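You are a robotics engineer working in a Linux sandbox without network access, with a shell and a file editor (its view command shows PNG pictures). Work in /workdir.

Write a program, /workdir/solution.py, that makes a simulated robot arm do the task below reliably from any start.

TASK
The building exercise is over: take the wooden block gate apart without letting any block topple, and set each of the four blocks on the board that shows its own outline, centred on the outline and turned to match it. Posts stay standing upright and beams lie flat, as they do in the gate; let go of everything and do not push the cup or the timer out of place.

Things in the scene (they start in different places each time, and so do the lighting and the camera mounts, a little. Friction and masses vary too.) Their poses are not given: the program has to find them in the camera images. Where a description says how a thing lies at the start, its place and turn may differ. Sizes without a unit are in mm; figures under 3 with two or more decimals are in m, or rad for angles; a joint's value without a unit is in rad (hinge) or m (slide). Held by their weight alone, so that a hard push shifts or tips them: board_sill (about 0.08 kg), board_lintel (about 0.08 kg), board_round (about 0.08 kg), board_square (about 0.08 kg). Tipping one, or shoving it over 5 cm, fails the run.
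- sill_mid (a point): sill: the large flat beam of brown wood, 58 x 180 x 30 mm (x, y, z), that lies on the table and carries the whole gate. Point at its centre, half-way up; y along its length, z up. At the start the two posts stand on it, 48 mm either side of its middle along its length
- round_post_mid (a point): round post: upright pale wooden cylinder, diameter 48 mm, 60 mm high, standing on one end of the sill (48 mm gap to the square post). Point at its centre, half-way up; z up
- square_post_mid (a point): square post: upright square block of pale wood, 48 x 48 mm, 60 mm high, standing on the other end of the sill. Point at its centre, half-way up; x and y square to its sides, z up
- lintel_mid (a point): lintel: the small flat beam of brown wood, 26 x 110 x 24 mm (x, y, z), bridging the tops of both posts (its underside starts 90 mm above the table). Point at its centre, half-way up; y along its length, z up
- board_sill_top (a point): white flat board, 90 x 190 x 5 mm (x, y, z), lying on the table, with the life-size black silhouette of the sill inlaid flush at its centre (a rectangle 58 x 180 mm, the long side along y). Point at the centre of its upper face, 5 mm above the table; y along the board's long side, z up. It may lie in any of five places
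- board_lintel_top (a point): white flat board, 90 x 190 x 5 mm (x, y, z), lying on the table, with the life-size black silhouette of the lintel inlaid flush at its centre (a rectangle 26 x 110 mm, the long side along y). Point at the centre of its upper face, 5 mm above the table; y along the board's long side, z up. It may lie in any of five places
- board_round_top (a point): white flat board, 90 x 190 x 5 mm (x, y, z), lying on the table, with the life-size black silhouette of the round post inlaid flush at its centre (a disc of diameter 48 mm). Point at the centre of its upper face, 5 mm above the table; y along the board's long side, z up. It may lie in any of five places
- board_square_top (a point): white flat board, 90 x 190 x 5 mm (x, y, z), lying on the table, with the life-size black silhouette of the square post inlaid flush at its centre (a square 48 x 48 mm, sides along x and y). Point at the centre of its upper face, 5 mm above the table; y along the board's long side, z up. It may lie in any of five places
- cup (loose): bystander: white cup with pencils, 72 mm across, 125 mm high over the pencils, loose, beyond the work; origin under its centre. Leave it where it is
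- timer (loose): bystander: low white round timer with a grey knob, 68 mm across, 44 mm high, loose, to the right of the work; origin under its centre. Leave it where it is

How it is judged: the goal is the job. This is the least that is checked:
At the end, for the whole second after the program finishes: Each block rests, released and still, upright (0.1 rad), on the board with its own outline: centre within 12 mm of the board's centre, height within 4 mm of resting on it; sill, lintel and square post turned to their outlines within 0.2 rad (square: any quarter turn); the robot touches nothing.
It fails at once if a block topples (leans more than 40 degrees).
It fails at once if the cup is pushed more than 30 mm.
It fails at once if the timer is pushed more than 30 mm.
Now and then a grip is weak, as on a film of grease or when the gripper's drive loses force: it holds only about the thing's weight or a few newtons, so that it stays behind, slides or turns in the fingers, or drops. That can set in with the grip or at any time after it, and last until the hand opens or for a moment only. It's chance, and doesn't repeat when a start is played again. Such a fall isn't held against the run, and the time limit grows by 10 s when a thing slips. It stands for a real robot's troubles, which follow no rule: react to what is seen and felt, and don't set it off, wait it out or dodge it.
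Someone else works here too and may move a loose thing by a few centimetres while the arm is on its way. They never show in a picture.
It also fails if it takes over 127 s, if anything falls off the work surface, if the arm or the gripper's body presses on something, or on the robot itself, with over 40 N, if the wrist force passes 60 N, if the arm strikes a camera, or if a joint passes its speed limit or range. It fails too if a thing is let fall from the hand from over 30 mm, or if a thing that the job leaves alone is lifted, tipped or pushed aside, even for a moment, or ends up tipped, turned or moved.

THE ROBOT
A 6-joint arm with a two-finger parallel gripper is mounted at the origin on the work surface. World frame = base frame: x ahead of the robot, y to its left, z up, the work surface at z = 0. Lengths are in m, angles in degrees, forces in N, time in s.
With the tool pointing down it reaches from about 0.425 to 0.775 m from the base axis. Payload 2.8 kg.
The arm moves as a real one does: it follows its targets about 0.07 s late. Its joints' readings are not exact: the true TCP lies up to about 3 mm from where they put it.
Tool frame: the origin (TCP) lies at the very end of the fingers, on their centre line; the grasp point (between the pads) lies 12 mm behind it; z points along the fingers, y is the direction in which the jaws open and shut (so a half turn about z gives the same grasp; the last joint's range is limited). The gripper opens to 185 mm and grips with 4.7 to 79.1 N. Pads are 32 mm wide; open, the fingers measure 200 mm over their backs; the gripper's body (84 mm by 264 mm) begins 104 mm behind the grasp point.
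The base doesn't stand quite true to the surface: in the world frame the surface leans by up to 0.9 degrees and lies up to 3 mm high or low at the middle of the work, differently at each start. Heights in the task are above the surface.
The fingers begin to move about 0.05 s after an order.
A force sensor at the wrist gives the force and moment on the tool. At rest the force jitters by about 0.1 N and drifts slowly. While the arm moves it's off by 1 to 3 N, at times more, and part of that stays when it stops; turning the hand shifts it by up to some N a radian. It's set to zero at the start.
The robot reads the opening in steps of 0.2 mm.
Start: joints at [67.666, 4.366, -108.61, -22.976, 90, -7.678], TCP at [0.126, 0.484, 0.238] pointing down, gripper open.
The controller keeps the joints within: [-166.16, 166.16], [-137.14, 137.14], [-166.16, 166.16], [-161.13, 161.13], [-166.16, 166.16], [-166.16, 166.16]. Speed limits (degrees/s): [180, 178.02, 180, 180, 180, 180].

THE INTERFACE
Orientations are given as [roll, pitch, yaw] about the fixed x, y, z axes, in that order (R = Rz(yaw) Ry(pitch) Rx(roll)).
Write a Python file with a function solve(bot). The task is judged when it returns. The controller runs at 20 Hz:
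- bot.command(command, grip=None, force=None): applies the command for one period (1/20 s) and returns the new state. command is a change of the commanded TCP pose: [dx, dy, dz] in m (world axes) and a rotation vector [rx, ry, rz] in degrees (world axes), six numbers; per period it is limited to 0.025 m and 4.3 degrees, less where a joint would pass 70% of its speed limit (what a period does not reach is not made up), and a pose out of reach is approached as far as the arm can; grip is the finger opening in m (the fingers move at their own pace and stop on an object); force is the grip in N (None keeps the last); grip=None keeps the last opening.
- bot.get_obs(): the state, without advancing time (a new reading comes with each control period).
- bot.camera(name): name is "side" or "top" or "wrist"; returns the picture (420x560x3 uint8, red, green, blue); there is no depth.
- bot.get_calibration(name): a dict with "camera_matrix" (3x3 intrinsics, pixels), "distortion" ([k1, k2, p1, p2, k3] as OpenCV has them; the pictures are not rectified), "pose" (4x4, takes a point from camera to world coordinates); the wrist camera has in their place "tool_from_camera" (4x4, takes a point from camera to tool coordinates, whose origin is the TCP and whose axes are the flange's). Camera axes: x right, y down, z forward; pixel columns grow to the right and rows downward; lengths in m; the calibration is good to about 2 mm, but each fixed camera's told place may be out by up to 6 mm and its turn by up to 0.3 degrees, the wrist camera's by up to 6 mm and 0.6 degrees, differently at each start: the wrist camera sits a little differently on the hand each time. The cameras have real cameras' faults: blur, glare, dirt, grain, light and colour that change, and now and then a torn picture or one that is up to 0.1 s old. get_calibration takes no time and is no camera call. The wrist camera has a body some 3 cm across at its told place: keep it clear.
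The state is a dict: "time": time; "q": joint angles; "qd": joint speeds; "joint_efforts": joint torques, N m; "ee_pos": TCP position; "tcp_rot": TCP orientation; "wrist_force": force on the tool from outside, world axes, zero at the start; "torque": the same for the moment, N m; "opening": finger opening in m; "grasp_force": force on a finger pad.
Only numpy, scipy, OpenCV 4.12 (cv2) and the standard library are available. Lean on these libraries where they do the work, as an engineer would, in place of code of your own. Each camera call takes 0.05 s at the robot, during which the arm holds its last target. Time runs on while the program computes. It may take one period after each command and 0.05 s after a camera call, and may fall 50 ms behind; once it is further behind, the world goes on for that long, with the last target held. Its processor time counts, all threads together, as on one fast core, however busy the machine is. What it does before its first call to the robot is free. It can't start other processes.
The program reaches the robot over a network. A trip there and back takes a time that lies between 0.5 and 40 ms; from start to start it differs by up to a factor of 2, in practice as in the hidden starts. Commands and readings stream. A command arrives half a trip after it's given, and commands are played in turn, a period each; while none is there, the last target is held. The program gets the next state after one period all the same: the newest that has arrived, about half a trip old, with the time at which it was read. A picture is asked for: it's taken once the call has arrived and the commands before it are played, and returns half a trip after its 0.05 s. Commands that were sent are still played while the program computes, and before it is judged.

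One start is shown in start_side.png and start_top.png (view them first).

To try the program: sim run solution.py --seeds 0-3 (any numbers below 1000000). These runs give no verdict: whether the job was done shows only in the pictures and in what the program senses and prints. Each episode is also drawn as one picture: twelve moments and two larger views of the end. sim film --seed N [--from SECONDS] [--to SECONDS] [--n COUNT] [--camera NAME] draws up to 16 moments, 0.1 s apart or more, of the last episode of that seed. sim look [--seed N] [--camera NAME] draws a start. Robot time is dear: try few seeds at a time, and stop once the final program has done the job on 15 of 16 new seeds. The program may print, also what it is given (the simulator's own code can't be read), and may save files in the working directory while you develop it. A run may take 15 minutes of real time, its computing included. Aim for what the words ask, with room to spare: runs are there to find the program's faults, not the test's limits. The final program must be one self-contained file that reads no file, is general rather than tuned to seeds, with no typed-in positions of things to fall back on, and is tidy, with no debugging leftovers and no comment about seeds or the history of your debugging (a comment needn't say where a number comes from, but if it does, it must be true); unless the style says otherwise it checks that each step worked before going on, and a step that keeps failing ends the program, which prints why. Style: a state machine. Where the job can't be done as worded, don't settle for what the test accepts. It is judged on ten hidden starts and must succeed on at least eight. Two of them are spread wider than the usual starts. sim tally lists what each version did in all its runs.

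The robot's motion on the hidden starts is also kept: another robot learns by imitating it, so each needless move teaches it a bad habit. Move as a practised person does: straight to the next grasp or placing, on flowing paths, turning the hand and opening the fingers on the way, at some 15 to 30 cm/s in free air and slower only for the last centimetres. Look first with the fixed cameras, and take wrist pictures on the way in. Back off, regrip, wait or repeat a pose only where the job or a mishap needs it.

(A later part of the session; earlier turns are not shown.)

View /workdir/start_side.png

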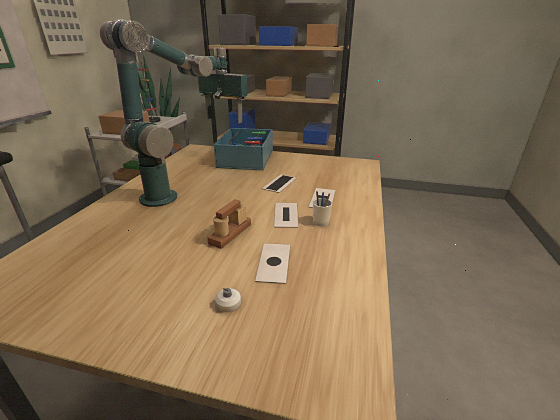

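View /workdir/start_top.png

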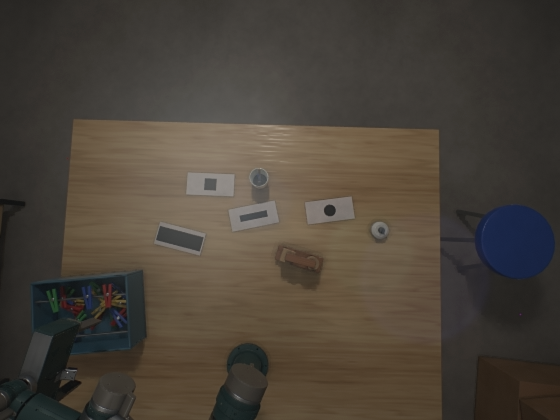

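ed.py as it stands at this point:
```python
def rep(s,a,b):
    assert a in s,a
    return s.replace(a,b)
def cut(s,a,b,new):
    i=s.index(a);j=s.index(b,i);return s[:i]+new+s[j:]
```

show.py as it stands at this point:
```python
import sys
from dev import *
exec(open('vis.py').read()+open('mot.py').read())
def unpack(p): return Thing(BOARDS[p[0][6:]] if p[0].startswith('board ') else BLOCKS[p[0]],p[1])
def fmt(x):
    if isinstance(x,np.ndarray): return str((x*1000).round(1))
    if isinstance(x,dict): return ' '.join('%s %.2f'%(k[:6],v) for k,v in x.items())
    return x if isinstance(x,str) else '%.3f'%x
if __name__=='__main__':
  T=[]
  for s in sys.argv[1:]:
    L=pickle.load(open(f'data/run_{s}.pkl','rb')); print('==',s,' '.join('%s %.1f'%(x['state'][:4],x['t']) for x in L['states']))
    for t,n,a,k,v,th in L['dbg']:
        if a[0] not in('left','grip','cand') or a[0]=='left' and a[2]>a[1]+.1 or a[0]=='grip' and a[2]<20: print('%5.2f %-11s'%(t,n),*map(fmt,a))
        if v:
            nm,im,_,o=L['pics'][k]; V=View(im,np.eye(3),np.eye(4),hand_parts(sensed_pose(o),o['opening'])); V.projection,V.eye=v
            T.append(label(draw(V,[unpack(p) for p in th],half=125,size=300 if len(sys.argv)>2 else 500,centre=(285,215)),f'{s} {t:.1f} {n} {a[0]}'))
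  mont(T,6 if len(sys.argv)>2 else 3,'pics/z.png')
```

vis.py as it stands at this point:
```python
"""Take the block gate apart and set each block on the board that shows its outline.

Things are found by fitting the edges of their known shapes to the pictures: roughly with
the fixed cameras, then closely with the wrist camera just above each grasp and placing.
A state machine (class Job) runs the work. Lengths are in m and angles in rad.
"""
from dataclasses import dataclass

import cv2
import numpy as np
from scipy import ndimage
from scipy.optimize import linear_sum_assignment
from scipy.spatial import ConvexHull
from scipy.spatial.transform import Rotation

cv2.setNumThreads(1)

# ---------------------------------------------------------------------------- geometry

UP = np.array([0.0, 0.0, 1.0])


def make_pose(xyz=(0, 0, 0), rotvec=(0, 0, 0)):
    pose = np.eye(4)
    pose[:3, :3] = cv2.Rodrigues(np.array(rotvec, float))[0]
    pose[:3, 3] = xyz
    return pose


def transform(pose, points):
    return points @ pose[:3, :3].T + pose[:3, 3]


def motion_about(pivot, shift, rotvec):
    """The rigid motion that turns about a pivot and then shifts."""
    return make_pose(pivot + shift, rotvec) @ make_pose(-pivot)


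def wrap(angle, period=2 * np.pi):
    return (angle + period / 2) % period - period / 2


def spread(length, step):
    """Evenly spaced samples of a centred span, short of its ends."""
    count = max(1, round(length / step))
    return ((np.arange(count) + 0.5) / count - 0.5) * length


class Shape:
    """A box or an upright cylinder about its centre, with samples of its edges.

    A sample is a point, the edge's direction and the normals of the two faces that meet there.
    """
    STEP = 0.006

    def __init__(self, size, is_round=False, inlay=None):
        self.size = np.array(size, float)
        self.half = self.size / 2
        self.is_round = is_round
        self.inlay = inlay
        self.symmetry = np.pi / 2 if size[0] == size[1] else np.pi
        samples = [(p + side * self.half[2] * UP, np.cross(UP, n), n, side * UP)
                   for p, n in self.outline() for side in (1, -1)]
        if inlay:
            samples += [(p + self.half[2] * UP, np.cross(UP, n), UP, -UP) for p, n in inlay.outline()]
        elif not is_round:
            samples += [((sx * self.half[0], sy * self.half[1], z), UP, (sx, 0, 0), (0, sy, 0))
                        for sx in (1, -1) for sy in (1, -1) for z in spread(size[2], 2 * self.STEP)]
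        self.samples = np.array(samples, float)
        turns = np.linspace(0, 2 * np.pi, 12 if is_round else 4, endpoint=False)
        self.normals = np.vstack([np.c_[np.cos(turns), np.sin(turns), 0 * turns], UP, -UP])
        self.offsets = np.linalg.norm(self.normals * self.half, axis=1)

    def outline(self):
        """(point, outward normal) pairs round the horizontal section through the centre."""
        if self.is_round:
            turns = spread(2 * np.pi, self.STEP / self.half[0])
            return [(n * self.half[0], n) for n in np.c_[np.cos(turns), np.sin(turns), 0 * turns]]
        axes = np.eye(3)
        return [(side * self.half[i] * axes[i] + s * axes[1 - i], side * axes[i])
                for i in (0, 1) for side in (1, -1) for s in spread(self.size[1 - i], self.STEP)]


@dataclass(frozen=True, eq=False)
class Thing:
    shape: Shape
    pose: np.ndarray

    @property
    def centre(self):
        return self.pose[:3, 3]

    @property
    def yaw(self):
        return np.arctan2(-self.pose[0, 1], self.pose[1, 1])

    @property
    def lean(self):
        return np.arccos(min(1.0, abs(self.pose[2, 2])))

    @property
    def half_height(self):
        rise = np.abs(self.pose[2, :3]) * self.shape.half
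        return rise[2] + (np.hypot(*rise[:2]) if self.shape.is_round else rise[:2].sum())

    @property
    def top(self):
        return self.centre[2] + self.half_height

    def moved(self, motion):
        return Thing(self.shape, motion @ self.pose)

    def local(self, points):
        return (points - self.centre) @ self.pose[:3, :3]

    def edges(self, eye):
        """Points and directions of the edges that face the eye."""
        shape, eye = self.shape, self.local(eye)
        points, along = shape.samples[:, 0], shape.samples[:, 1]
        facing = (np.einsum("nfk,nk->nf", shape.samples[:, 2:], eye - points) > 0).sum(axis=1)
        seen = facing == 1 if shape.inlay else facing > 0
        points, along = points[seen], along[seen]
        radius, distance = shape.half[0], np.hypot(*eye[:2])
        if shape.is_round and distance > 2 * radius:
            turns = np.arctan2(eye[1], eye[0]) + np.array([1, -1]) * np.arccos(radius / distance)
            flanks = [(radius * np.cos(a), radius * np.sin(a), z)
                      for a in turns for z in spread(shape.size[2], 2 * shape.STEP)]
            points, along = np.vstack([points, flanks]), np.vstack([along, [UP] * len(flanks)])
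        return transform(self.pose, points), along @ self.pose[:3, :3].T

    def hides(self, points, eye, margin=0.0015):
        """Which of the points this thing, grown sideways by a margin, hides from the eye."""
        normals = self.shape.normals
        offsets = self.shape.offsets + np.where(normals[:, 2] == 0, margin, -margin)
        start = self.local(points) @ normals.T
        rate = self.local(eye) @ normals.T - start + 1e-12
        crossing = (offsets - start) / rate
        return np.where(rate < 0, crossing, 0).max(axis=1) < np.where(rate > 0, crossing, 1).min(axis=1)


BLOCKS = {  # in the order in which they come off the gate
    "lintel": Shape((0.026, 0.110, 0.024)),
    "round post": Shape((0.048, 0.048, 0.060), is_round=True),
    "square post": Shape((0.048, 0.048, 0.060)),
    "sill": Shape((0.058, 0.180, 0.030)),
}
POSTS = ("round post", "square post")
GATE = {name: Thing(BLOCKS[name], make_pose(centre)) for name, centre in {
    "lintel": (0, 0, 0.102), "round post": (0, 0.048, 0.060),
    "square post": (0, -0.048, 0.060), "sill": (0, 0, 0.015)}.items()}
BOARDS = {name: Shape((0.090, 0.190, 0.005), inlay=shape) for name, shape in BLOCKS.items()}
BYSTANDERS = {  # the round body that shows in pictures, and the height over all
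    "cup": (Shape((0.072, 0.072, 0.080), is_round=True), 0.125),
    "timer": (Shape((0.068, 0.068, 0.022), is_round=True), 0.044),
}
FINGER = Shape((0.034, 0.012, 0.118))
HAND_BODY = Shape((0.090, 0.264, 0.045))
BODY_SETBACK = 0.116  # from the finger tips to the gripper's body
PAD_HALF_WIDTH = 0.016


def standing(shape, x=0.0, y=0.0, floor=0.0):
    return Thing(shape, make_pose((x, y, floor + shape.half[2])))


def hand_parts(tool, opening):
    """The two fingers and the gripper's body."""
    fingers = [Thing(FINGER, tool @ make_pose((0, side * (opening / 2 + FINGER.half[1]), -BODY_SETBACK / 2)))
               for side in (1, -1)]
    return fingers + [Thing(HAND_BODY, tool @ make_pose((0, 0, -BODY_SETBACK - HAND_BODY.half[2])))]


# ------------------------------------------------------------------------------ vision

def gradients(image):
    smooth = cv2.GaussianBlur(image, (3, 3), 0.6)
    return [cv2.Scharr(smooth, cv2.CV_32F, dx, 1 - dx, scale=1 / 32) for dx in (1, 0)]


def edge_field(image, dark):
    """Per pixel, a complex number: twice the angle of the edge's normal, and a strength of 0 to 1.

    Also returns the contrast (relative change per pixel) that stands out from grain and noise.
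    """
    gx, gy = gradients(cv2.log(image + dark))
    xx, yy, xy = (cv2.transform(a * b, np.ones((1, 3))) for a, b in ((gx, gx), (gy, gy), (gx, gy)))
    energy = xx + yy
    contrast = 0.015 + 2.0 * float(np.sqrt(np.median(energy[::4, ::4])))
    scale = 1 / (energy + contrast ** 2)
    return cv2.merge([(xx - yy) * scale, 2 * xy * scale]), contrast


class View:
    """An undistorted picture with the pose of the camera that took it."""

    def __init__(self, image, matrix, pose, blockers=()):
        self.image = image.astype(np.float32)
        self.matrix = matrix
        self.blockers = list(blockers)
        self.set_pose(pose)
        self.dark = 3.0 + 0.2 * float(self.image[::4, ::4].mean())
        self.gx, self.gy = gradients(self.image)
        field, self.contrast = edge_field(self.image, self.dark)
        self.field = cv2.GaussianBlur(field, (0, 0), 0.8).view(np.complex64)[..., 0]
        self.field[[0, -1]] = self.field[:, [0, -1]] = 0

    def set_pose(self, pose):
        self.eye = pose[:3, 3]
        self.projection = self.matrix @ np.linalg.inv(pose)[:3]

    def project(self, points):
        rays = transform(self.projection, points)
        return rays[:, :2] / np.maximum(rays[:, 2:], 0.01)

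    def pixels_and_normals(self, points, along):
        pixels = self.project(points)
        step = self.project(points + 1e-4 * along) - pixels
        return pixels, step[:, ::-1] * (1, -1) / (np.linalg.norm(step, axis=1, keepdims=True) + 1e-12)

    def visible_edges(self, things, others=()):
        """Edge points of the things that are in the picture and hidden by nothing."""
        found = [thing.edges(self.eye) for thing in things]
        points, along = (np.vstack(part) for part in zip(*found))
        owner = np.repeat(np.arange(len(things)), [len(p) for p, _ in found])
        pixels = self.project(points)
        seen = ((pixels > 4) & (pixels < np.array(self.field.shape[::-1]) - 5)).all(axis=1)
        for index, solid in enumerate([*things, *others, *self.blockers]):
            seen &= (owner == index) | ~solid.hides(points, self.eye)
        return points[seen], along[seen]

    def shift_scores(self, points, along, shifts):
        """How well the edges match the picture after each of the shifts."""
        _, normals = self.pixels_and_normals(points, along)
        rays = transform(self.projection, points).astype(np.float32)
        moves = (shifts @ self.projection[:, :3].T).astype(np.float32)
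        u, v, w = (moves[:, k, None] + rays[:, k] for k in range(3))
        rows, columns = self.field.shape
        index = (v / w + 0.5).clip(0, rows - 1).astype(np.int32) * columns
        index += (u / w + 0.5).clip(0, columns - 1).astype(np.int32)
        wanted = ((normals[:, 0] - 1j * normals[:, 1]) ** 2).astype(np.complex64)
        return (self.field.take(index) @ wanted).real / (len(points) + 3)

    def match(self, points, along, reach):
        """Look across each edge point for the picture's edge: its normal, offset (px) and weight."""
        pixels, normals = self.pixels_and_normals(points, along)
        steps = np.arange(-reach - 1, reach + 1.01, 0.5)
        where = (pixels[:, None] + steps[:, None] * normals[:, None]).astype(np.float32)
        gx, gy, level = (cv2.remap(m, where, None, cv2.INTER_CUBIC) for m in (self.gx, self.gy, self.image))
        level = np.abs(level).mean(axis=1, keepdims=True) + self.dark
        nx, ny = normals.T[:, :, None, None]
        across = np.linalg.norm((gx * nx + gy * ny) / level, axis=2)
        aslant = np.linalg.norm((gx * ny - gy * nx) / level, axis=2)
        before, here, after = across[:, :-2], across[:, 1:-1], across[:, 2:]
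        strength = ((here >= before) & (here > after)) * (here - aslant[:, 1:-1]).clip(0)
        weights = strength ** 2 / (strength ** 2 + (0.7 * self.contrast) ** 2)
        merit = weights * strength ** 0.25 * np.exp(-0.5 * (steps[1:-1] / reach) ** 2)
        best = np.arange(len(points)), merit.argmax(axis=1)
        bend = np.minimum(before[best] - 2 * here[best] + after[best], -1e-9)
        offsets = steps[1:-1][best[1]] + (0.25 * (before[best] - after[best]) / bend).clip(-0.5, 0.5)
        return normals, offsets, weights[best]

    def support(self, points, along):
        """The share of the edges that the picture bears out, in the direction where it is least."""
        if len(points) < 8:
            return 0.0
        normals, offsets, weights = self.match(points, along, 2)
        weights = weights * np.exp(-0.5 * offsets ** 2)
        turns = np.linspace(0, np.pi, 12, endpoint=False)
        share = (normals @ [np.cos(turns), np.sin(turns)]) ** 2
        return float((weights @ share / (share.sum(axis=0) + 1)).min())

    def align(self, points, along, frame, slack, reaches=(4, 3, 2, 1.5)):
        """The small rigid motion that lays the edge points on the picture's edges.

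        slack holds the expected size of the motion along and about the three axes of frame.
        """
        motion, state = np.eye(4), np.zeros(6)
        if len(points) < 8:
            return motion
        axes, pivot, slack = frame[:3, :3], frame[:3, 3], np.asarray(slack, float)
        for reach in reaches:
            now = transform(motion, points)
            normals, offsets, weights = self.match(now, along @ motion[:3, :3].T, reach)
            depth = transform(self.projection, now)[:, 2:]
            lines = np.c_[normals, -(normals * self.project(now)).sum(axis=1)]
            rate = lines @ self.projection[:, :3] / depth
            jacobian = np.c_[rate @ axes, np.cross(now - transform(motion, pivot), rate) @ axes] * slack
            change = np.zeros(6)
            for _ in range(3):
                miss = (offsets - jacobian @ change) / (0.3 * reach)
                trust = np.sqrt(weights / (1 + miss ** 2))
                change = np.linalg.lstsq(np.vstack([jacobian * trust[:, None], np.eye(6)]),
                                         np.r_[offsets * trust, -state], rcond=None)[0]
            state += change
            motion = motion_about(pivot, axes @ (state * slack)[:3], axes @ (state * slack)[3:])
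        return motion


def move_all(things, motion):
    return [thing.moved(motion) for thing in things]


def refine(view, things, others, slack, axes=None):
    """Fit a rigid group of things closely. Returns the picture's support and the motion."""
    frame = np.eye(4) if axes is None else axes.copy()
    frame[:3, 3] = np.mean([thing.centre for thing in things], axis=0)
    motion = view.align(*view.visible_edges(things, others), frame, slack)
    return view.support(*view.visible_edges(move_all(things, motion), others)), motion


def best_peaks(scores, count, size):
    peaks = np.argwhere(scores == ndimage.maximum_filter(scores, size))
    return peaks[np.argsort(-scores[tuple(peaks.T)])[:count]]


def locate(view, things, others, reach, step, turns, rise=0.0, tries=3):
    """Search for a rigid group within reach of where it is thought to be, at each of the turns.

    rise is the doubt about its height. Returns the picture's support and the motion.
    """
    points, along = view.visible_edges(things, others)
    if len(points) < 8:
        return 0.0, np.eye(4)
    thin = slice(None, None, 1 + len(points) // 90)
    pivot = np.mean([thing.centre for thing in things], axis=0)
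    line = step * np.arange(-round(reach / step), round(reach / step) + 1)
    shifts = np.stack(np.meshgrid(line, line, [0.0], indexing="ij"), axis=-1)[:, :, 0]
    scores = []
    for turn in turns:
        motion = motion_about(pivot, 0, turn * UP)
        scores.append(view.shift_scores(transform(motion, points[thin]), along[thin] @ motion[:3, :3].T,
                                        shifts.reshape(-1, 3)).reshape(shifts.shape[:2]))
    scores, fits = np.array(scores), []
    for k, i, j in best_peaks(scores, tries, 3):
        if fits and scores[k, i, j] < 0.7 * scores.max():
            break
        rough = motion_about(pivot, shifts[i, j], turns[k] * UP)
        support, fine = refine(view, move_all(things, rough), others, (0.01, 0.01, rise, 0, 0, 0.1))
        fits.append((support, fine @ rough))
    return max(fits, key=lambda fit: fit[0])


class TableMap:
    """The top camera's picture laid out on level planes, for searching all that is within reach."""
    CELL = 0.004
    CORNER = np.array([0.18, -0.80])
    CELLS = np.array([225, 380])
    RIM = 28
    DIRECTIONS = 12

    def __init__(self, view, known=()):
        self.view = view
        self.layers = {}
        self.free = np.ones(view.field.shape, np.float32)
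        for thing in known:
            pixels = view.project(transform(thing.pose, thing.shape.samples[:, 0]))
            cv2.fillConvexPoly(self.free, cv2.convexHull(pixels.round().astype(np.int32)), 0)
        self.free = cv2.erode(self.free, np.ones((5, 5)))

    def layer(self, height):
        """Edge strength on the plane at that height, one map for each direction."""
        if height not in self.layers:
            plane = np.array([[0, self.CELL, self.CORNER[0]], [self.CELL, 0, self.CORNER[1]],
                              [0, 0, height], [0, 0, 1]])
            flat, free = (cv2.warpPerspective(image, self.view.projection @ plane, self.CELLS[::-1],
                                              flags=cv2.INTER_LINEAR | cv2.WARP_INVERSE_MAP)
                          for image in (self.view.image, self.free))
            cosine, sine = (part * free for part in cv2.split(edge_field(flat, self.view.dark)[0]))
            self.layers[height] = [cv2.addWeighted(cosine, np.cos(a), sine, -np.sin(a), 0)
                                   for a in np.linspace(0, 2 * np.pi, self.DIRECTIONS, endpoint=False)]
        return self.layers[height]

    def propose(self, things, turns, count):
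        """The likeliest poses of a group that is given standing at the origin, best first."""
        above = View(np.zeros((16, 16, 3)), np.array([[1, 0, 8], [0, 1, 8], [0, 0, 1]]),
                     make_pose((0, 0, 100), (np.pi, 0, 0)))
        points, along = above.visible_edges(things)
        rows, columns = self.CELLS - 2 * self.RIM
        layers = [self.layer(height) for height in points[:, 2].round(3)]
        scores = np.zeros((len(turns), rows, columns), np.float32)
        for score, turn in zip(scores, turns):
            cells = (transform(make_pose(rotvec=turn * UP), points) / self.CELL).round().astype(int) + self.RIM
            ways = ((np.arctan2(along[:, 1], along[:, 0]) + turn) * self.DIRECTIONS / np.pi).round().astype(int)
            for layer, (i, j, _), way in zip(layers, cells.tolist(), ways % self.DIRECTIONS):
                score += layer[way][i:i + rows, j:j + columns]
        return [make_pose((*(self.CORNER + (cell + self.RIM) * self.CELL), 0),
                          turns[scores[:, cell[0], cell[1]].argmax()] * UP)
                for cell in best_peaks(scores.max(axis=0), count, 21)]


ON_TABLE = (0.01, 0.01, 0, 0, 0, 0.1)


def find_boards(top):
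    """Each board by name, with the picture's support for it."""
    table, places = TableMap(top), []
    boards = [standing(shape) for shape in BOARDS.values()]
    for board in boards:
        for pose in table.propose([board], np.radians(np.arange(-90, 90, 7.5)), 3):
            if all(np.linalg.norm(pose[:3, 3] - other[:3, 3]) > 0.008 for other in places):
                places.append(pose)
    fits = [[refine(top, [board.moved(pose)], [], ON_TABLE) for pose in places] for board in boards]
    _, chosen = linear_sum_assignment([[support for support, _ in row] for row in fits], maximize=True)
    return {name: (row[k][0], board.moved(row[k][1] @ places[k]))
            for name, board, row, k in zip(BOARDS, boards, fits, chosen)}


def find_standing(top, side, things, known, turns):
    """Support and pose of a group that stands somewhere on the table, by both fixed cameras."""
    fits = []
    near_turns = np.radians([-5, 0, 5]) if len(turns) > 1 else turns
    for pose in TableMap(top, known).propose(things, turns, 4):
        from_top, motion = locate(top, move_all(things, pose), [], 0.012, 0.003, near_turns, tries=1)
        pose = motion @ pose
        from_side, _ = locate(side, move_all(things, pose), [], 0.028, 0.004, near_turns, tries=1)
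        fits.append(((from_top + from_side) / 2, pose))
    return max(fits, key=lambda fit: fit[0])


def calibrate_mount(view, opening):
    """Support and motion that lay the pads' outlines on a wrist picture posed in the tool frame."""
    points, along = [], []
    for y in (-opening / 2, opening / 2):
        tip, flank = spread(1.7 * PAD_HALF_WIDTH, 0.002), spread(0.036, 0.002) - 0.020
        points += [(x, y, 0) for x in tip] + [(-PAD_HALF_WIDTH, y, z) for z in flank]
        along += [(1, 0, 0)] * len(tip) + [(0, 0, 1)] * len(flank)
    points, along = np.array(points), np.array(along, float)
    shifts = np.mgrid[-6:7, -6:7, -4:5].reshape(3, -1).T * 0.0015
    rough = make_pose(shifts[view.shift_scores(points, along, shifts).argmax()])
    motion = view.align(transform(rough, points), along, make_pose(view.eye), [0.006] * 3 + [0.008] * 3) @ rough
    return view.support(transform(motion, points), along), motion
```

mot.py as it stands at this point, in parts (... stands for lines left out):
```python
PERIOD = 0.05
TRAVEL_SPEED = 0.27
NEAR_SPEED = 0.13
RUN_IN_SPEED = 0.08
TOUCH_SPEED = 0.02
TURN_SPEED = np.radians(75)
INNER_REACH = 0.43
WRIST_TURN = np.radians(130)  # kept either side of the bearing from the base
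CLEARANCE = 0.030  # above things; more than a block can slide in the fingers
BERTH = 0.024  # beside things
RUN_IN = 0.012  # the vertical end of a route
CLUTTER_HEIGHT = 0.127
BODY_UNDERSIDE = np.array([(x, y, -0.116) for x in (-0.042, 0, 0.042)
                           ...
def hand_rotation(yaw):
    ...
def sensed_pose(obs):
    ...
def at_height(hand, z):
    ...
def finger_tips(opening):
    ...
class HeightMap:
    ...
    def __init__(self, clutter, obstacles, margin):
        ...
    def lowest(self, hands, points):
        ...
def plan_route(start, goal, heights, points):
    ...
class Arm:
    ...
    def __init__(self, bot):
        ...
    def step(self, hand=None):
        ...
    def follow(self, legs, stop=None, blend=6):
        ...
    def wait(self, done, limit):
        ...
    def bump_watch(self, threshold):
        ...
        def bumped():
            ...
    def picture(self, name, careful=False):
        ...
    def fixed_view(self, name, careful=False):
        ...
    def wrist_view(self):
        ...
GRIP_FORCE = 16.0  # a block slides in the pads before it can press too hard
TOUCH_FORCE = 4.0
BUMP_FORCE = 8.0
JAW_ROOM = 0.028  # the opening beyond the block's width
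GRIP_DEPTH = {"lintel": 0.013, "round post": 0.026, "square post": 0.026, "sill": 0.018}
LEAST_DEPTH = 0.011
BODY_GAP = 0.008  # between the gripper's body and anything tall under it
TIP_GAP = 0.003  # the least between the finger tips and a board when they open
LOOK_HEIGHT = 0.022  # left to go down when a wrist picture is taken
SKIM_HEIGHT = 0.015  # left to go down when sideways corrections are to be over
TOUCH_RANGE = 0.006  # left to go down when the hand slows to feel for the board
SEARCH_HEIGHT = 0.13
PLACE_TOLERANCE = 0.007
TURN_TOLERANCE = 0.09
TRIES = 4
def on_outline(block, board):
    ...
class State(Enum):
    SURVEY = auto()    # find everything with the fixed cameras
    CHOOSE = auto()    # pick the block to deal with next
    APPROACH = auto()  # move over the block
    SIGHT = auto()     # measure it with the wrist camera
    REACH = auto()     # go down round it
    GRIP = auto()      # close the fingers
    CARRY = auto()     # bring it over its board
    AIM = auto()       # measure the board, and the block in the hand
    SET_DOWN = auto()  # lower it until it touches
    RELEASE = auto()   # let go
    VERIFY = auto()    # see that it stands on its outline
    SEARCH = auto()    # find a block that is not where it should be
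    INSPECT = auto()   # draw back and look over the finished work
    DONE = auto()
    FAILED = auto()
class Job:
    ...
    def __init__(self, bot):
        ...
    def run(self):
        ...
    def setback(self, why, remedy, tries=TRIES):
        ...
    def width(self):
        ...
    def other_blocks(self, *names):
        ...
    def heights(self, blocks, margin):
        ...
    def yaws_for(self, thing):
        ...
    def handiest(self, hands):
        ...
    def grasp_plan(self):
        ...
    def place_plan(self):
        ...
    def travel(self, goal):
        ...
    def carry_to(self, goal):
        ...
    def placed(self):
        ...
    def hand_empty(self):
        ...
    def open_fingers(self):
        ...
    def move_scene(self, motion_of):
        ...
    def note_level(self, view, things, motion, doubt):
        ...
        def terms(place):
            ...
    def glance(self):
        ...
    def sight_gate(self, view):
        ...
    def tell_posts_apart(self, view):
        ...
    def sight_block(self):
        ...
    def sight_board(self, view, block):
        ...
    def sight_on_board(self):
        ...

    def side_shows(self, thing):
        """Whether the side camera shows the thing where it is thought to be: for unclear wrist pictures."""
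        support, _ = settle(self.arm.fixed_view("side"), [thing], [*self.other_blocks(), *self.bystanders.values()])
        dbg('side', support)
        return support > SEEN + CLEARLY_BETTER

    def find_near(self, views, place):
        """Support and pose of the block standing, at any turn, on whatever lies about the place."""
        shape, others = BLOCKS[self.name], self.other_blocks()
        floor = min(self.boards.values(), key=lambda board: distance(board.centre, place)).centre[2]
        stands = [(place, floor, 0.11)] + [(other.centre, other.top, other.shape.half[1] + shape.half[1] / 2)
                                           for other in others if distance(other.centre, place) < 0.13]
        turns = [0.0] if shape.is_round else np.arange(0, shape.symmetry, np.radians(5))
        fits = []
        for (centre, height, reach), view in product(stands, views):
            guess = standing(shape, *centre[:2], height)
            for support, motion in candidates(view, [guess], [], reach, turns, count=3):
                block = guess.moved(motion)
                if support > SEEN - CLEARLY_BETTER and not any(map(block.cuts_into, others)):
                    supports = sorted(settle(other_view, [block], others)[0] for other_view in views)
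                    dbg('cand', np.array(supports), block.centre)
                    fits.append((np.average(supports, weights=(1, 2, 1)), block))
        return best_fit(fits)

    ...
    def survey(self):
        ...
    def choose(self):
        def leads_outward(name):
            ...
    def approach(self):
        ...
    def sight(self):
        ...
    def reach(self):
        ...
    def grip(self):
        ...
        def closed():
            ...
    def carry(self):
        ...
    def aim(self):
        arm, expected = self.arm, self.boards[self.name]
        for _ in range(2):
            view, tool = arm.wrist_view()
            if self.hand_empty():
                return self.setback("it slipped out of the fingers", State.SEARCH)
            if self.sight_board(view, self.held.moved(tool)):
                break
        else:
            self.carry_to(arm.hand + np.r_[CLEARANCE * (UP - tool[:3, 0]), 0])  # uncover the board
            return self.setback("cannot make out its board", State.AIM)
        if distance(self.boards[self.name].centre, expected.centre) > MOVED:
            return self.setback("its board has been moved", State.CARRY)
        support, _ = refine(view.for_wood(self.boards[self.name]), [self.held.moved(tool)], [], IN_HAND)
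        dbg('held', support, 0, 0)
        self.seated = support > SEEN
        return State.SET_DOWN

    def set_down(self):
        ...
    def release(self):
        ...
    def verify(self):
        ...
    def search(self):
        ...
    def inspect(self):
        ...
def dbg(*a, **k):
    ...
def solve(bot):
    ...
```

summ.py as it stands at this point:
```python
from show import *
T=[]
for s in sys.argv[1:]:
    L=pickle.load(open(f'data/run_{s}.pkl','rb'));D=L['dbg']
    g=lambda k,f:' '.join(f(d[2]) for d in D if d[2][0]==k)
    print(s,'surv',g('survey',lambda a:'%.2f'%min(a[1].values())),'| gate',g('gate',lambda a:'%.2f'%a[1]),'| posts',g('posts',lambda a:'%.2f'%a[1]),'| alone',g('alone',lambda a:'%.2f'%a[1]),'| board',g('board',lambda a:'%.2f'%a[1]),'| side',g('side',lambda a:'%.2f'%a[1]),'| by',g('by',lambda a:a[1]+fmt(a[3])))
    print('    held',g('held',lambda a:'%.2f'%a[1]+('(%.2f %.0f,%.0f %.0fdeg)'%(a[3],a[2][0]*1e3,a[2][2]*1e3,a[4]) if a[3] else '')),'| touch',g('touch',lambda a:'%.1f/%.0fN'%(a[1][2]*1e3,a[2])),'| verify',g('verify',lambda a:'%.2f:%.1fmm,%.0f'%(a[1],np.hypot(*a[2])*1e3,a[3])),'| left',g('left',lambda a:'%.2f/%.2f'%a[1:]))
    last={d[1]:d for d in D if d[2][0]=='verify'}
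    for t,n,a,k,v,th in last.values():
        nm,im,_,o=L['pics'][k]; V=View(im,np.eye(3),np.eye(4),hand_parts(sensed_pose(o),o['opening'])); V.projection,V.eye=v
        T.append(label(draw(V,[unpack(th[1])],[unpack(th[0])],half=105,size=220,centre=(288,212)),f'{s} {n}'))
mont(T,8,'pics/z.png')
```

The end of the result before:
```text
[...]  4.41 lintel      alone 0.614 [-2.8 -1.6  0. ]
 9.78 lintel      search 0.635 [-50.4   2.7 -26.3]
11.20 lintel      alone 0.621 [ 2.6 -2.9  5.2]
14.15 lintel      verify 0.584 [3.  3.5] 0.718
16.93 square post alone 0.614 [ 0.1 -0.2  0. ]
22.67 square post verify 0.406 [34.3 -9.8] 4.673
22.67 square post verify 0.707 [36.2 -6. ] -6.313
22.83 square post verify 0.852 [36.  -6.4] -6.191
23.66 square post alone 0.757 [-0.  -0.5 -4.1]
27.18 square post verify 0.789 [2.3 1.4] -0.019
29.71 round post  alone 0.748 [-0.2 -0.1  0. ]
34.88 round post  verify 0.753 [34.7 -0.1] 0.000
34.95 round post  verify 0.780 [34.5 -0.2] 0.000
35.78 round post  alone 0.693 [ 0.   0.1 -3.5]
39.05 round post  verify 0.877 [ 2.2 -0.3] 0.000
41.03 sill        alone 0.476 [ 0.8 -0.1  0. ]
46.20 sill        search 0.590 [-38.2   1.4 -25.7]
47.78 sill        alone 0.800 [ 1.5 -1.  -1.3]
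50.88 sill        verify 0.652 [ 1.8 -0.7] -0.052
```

```bash
cd /workdir; python3 - <<'E'
from ed import *
s=open('vis.py').read()
s=cut(s,"def find_boards(","def find_standing(",'''def find_boards(top, mask):
    """The least support among the boards, and each board by the name of its block."""
    table = TableMap(top, mask)
    boards = [standing(shape) for shape in BOARDS.values()]

    def fit(board, pose):
        support, motion = refine(top, [board.moved(pose)], [], ON_TABLE)
        return support, motion @ pose

    proposed = [fit(board, pose) for board in boards for pose in table.propose([board], fan(90, 7.5)[1:], 3)]
    places = []
    for _, pose in sorted(proposed, key=lambda item: -item[0]):
        if not any(boards[0].moved(pose).cuts_into(boards[0].moved(place)) for place in places):
            places.append(pose)
    if len(places) < len(boards):
        return 0.0, {}
    fits = [[fit(board, pose) for pose in places] for board in boards]
    _, chosen = linear_sum_assignment([[support for support, _ in row] for row in fits], maximize=True)
    supports, poses = zip(*(row[k] for row, k in zip(fits, chosen)))
    return min(supports), {name: board.moved(pose) for name, board, pose in zip(BOARDS, boards, poses)}


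''')
open('vis.py','w').write(s)
s=open('mot.py').read()
s=rep(s,'''            self.carry_to(arm.hand + np.r_[CLEARANCE * (UP - tool[:3, 0]), 0])  # uncover the board
            return self.setback("cannot make out its board", State.AIM)
''','''            if distance(arm.hand, expected.centre) < MOVED or not self.side_shows(expected):
                self.carry_to(arm.hand + np.r_[CLEARANCE * (UP - tool[:3, 0]), 0])  # uncover the board
                return self.setback("cannot make out its board", State.AIM)
''')
s=cut(s,'        support, _ = settle(self.arm.fixed_view("side")',"    def find_near",'''        others = [*self.other_blocks(), *self.bystanders.values()]
        support, motion = settle(self.arm.fixed_view("side"), [thing], others)
        dbg('side', support, shift_of([thing], motion))
        return support > SEEN + CLEARLY_BETTER and np.linalg.norm(shift_of([thing], motion)) < MOVED / 2

''')
open('mot.py','w').write(s)
s=open('summ.py').read()
s=cut(s,"+('(%.2f %.0f,%.0f %.0fdeg)'",",'| touch'",")");open('summ.py','w').write(s)
E
cat > t7.py <<'E'
from show import *
rng=np.random.default_rng(1)
class Fake:
    def __init__(s,L,f): s.L=L;s.f=f
    def get_obs(s): return s.L['pics'][0][2]
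    def get_calibration(s,n): return s.L[n+'_cal']
    def camera(s,n): return s.f(next(p[1] for p in s.L['pics'] if p[0]==n).astype(np.float32)).clip(0,255).astype(np.uint8)
F={'ok':lambda x:x,'blur':lambda x:cv2.GaussianBlur(x,(0,0),1.1)+rng.normal(0,2,x.shape),'dark':lambda x:x*.45+rng.normal(0,2.5,x.shape),'bright':lambda x:x*1.45}
for s in range(14):
    L=pickle.load(open(f'data/run_{s}.pkl','rb'));out=[]
    for k,f in F.items():
        J=Job(Fake(L,f));sup={}
        import show; show.dbg=lambda *a,**kw: sup.update(a[1])
        J.setback=lambda *a:None
        J.survey();P={**J.boards,**J.bystanders,'gate':J.blocks['sill']}
        if k=='ok':R=P
        bad=[n for n in R if n not in P or distance(P[n].centre,R[n].centre)>.015]
        top=J.arm.fixed_view('top',True);a,b=[J.boards[n] for n in POSTS];q=lambda x,y:refine(top,[Thing(x.shape,y.pose)],[],ON_TABLE)[0]
        out.append('%s %s %.2f rs %.2f %s'%(k,min(sup,key=sup.get)[:4].ljust(4),min(sup.values()),q(a,a)+q(b,b)-q(a,b)-q(b,a),bad or ''))
    print(s,' | '.join(out))
E
cat > t8.py <<'E'
from show import *
im=np.full((900,1600,3),255,np.uint8)
E={}
for i,s in enumerate(sys.argv[1:]):
    L=pickle.load(open(f'data/run_{s}.pkl','rb'))
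    for st in L['states']:
        if st['state'] in('sight','aim','verify'):
            o=L['pics'][st['pic']][3];E.setdefault(st['state'],[]).append(np.r_[(o['ee_pos']-st['hand'][:3])*1e3,np.degrees(wrap(np.radians(o['tcp_rot'][2])-st['hand'][3]))])
    if i<3:
        t=np.array([o['time'] for o,_,_ in L['obs']]);p=np.array([o['ee_pos'] for o,_,_ in L['obs']]);v=np.linalg.norm(np.diff(p,axis=0),axis=1)/np.diff(t).clip(.01)
        for y,c in((v*800,(255,0,0)),(p[1:,2]*1100,(0,0,255))): cv2.polylines(im,[np.c_[t[1:]*50,290+300*i-y].astype(np.int32)],False,c)
    q=np.array([o['q'] for o,_,_ in L['obs']]);print(s,q.min(0).round(),q.max(0).round())
for k,e in E.items(): print(k,np.mean(e,0).round(1),np.abs(e).max(0).round(1))
cv2.imwrite('pics/z.png',im)
E
export OPENBLAS_NUM_THREADS=1; python3 t7.py; python3 t8.py 9 10 11 12 3 13
```

View /workdir/pics/z.png

```text
0 ok cup  0.58 rs 0.17  | blur gate 0.43 rs 0.16  | dark gate 0.52 rs 0.18  | bright cup  0.56 rs 0.18 
1 ok cup  0.54 rs 0.17  | blur cup  0.44 rs 0.12  | dark cup  0.49 rs 0.18  | bright cup  0.47 rs 0.17 
2 ok cup  0.55 rs 0.17  | blur cup  0.42 rs 0.13  | dark cup  0.52 rs 0.18  | bright cup  0.54 rs 0.18 
3 ok cup  0.49 rs 0.17  | blur cup  0.40 rs 0.15  | dark cup  0.43 rs 0.17  | bright cup  0.48 rs 0.17 
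4 ok gate 0.57 rs 0.18  | blur gate 0.47 rs 0.15  | dark gate 0.50 rs 0.18  | bright time 0.56 rs 0.18 
5 ok time 0.58 rs 0.18  | blur cup  0.48 rs 0.15  | dark time 0.55 rs 0.18  | bright time 0.55 rs 0.19 
6 ok cup  0.66 rs 0.18  | blur cup  0.49 rs 0.15  | dark time 0.58 rs 0.18  | bright cup  0.66 rs 0.18 
7 ok cup  0.53 rs 0.18  | blur cup  0.36 rs 0.14 ['cup'] | dark cup  0.47 rs 0.17  | bright cup  0.46 rs 0.18 
8 ok time 0.61 rs 0.18  | blur time 0.45 rs 0.15  | dark time 0.52 rs 0.18  | bright time 0.54 rs 0.18 
9 ok gate 0.55 rs 0.17  | blur gate 0.37 rs 0.14  | dark gate 0.48 rs 0.17  | bright boar 0.32 rs 0.12 ['sill']
10 ok cup  0.58 rs 0.20  | blur gate 0.46 rs 0.16  | dark gate 0.54 rs 0.19  | bright cup  0.59 rs 0.18 
9 [ -42.   -5. -141.  -79.   90.   -8.] [ 68.  47. -87. -23.  90. 110.]
10 [ -28.   -4. -136.  -75.   90. -135.] [ 68.  49. -81. -23.  90.  -8.]
11 [ -37.   -3. -138.  -79.   90. -127.] [ 68.  51. -86. -23.  90.  -8.]
12 [ -39.   -4. -133.  -73.   90.  -73.] [ 68.  54. -74. -23.  90. 111.]
3 [ -40.   -6. -141.  -85.   90.   -8.] [ 68.  46. -90. -23.  90. 122.]
13 [ -38.   -4. -130.  -70.   90. -128.] [ 68.  53. -78. -23.  98.  -8.]
sight [0.8 0.7 2.  0. ] [2.4 2.4 3.  0.2]
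aim [-0.1 -0.2  1.4 -0.1] [1.7 2.4 3.2 0.3]
verify [ 0.3  0.5 -0.7  0. ] [1.  1.  1.3 0.1]
Traceback (most recent call last):
  File "/workdir/t7.py", line 18, in <module>
    top=J.arm.fixed_view('top',True);a,b=[J.boards[n] for n in POSTS];q=lambda x,y:refine(top,[Thing(x.shape,y.pose)],[],ON_TABLE)[0]
                                          ~~~~~~~~^^^
KeyError: 'round post'
```

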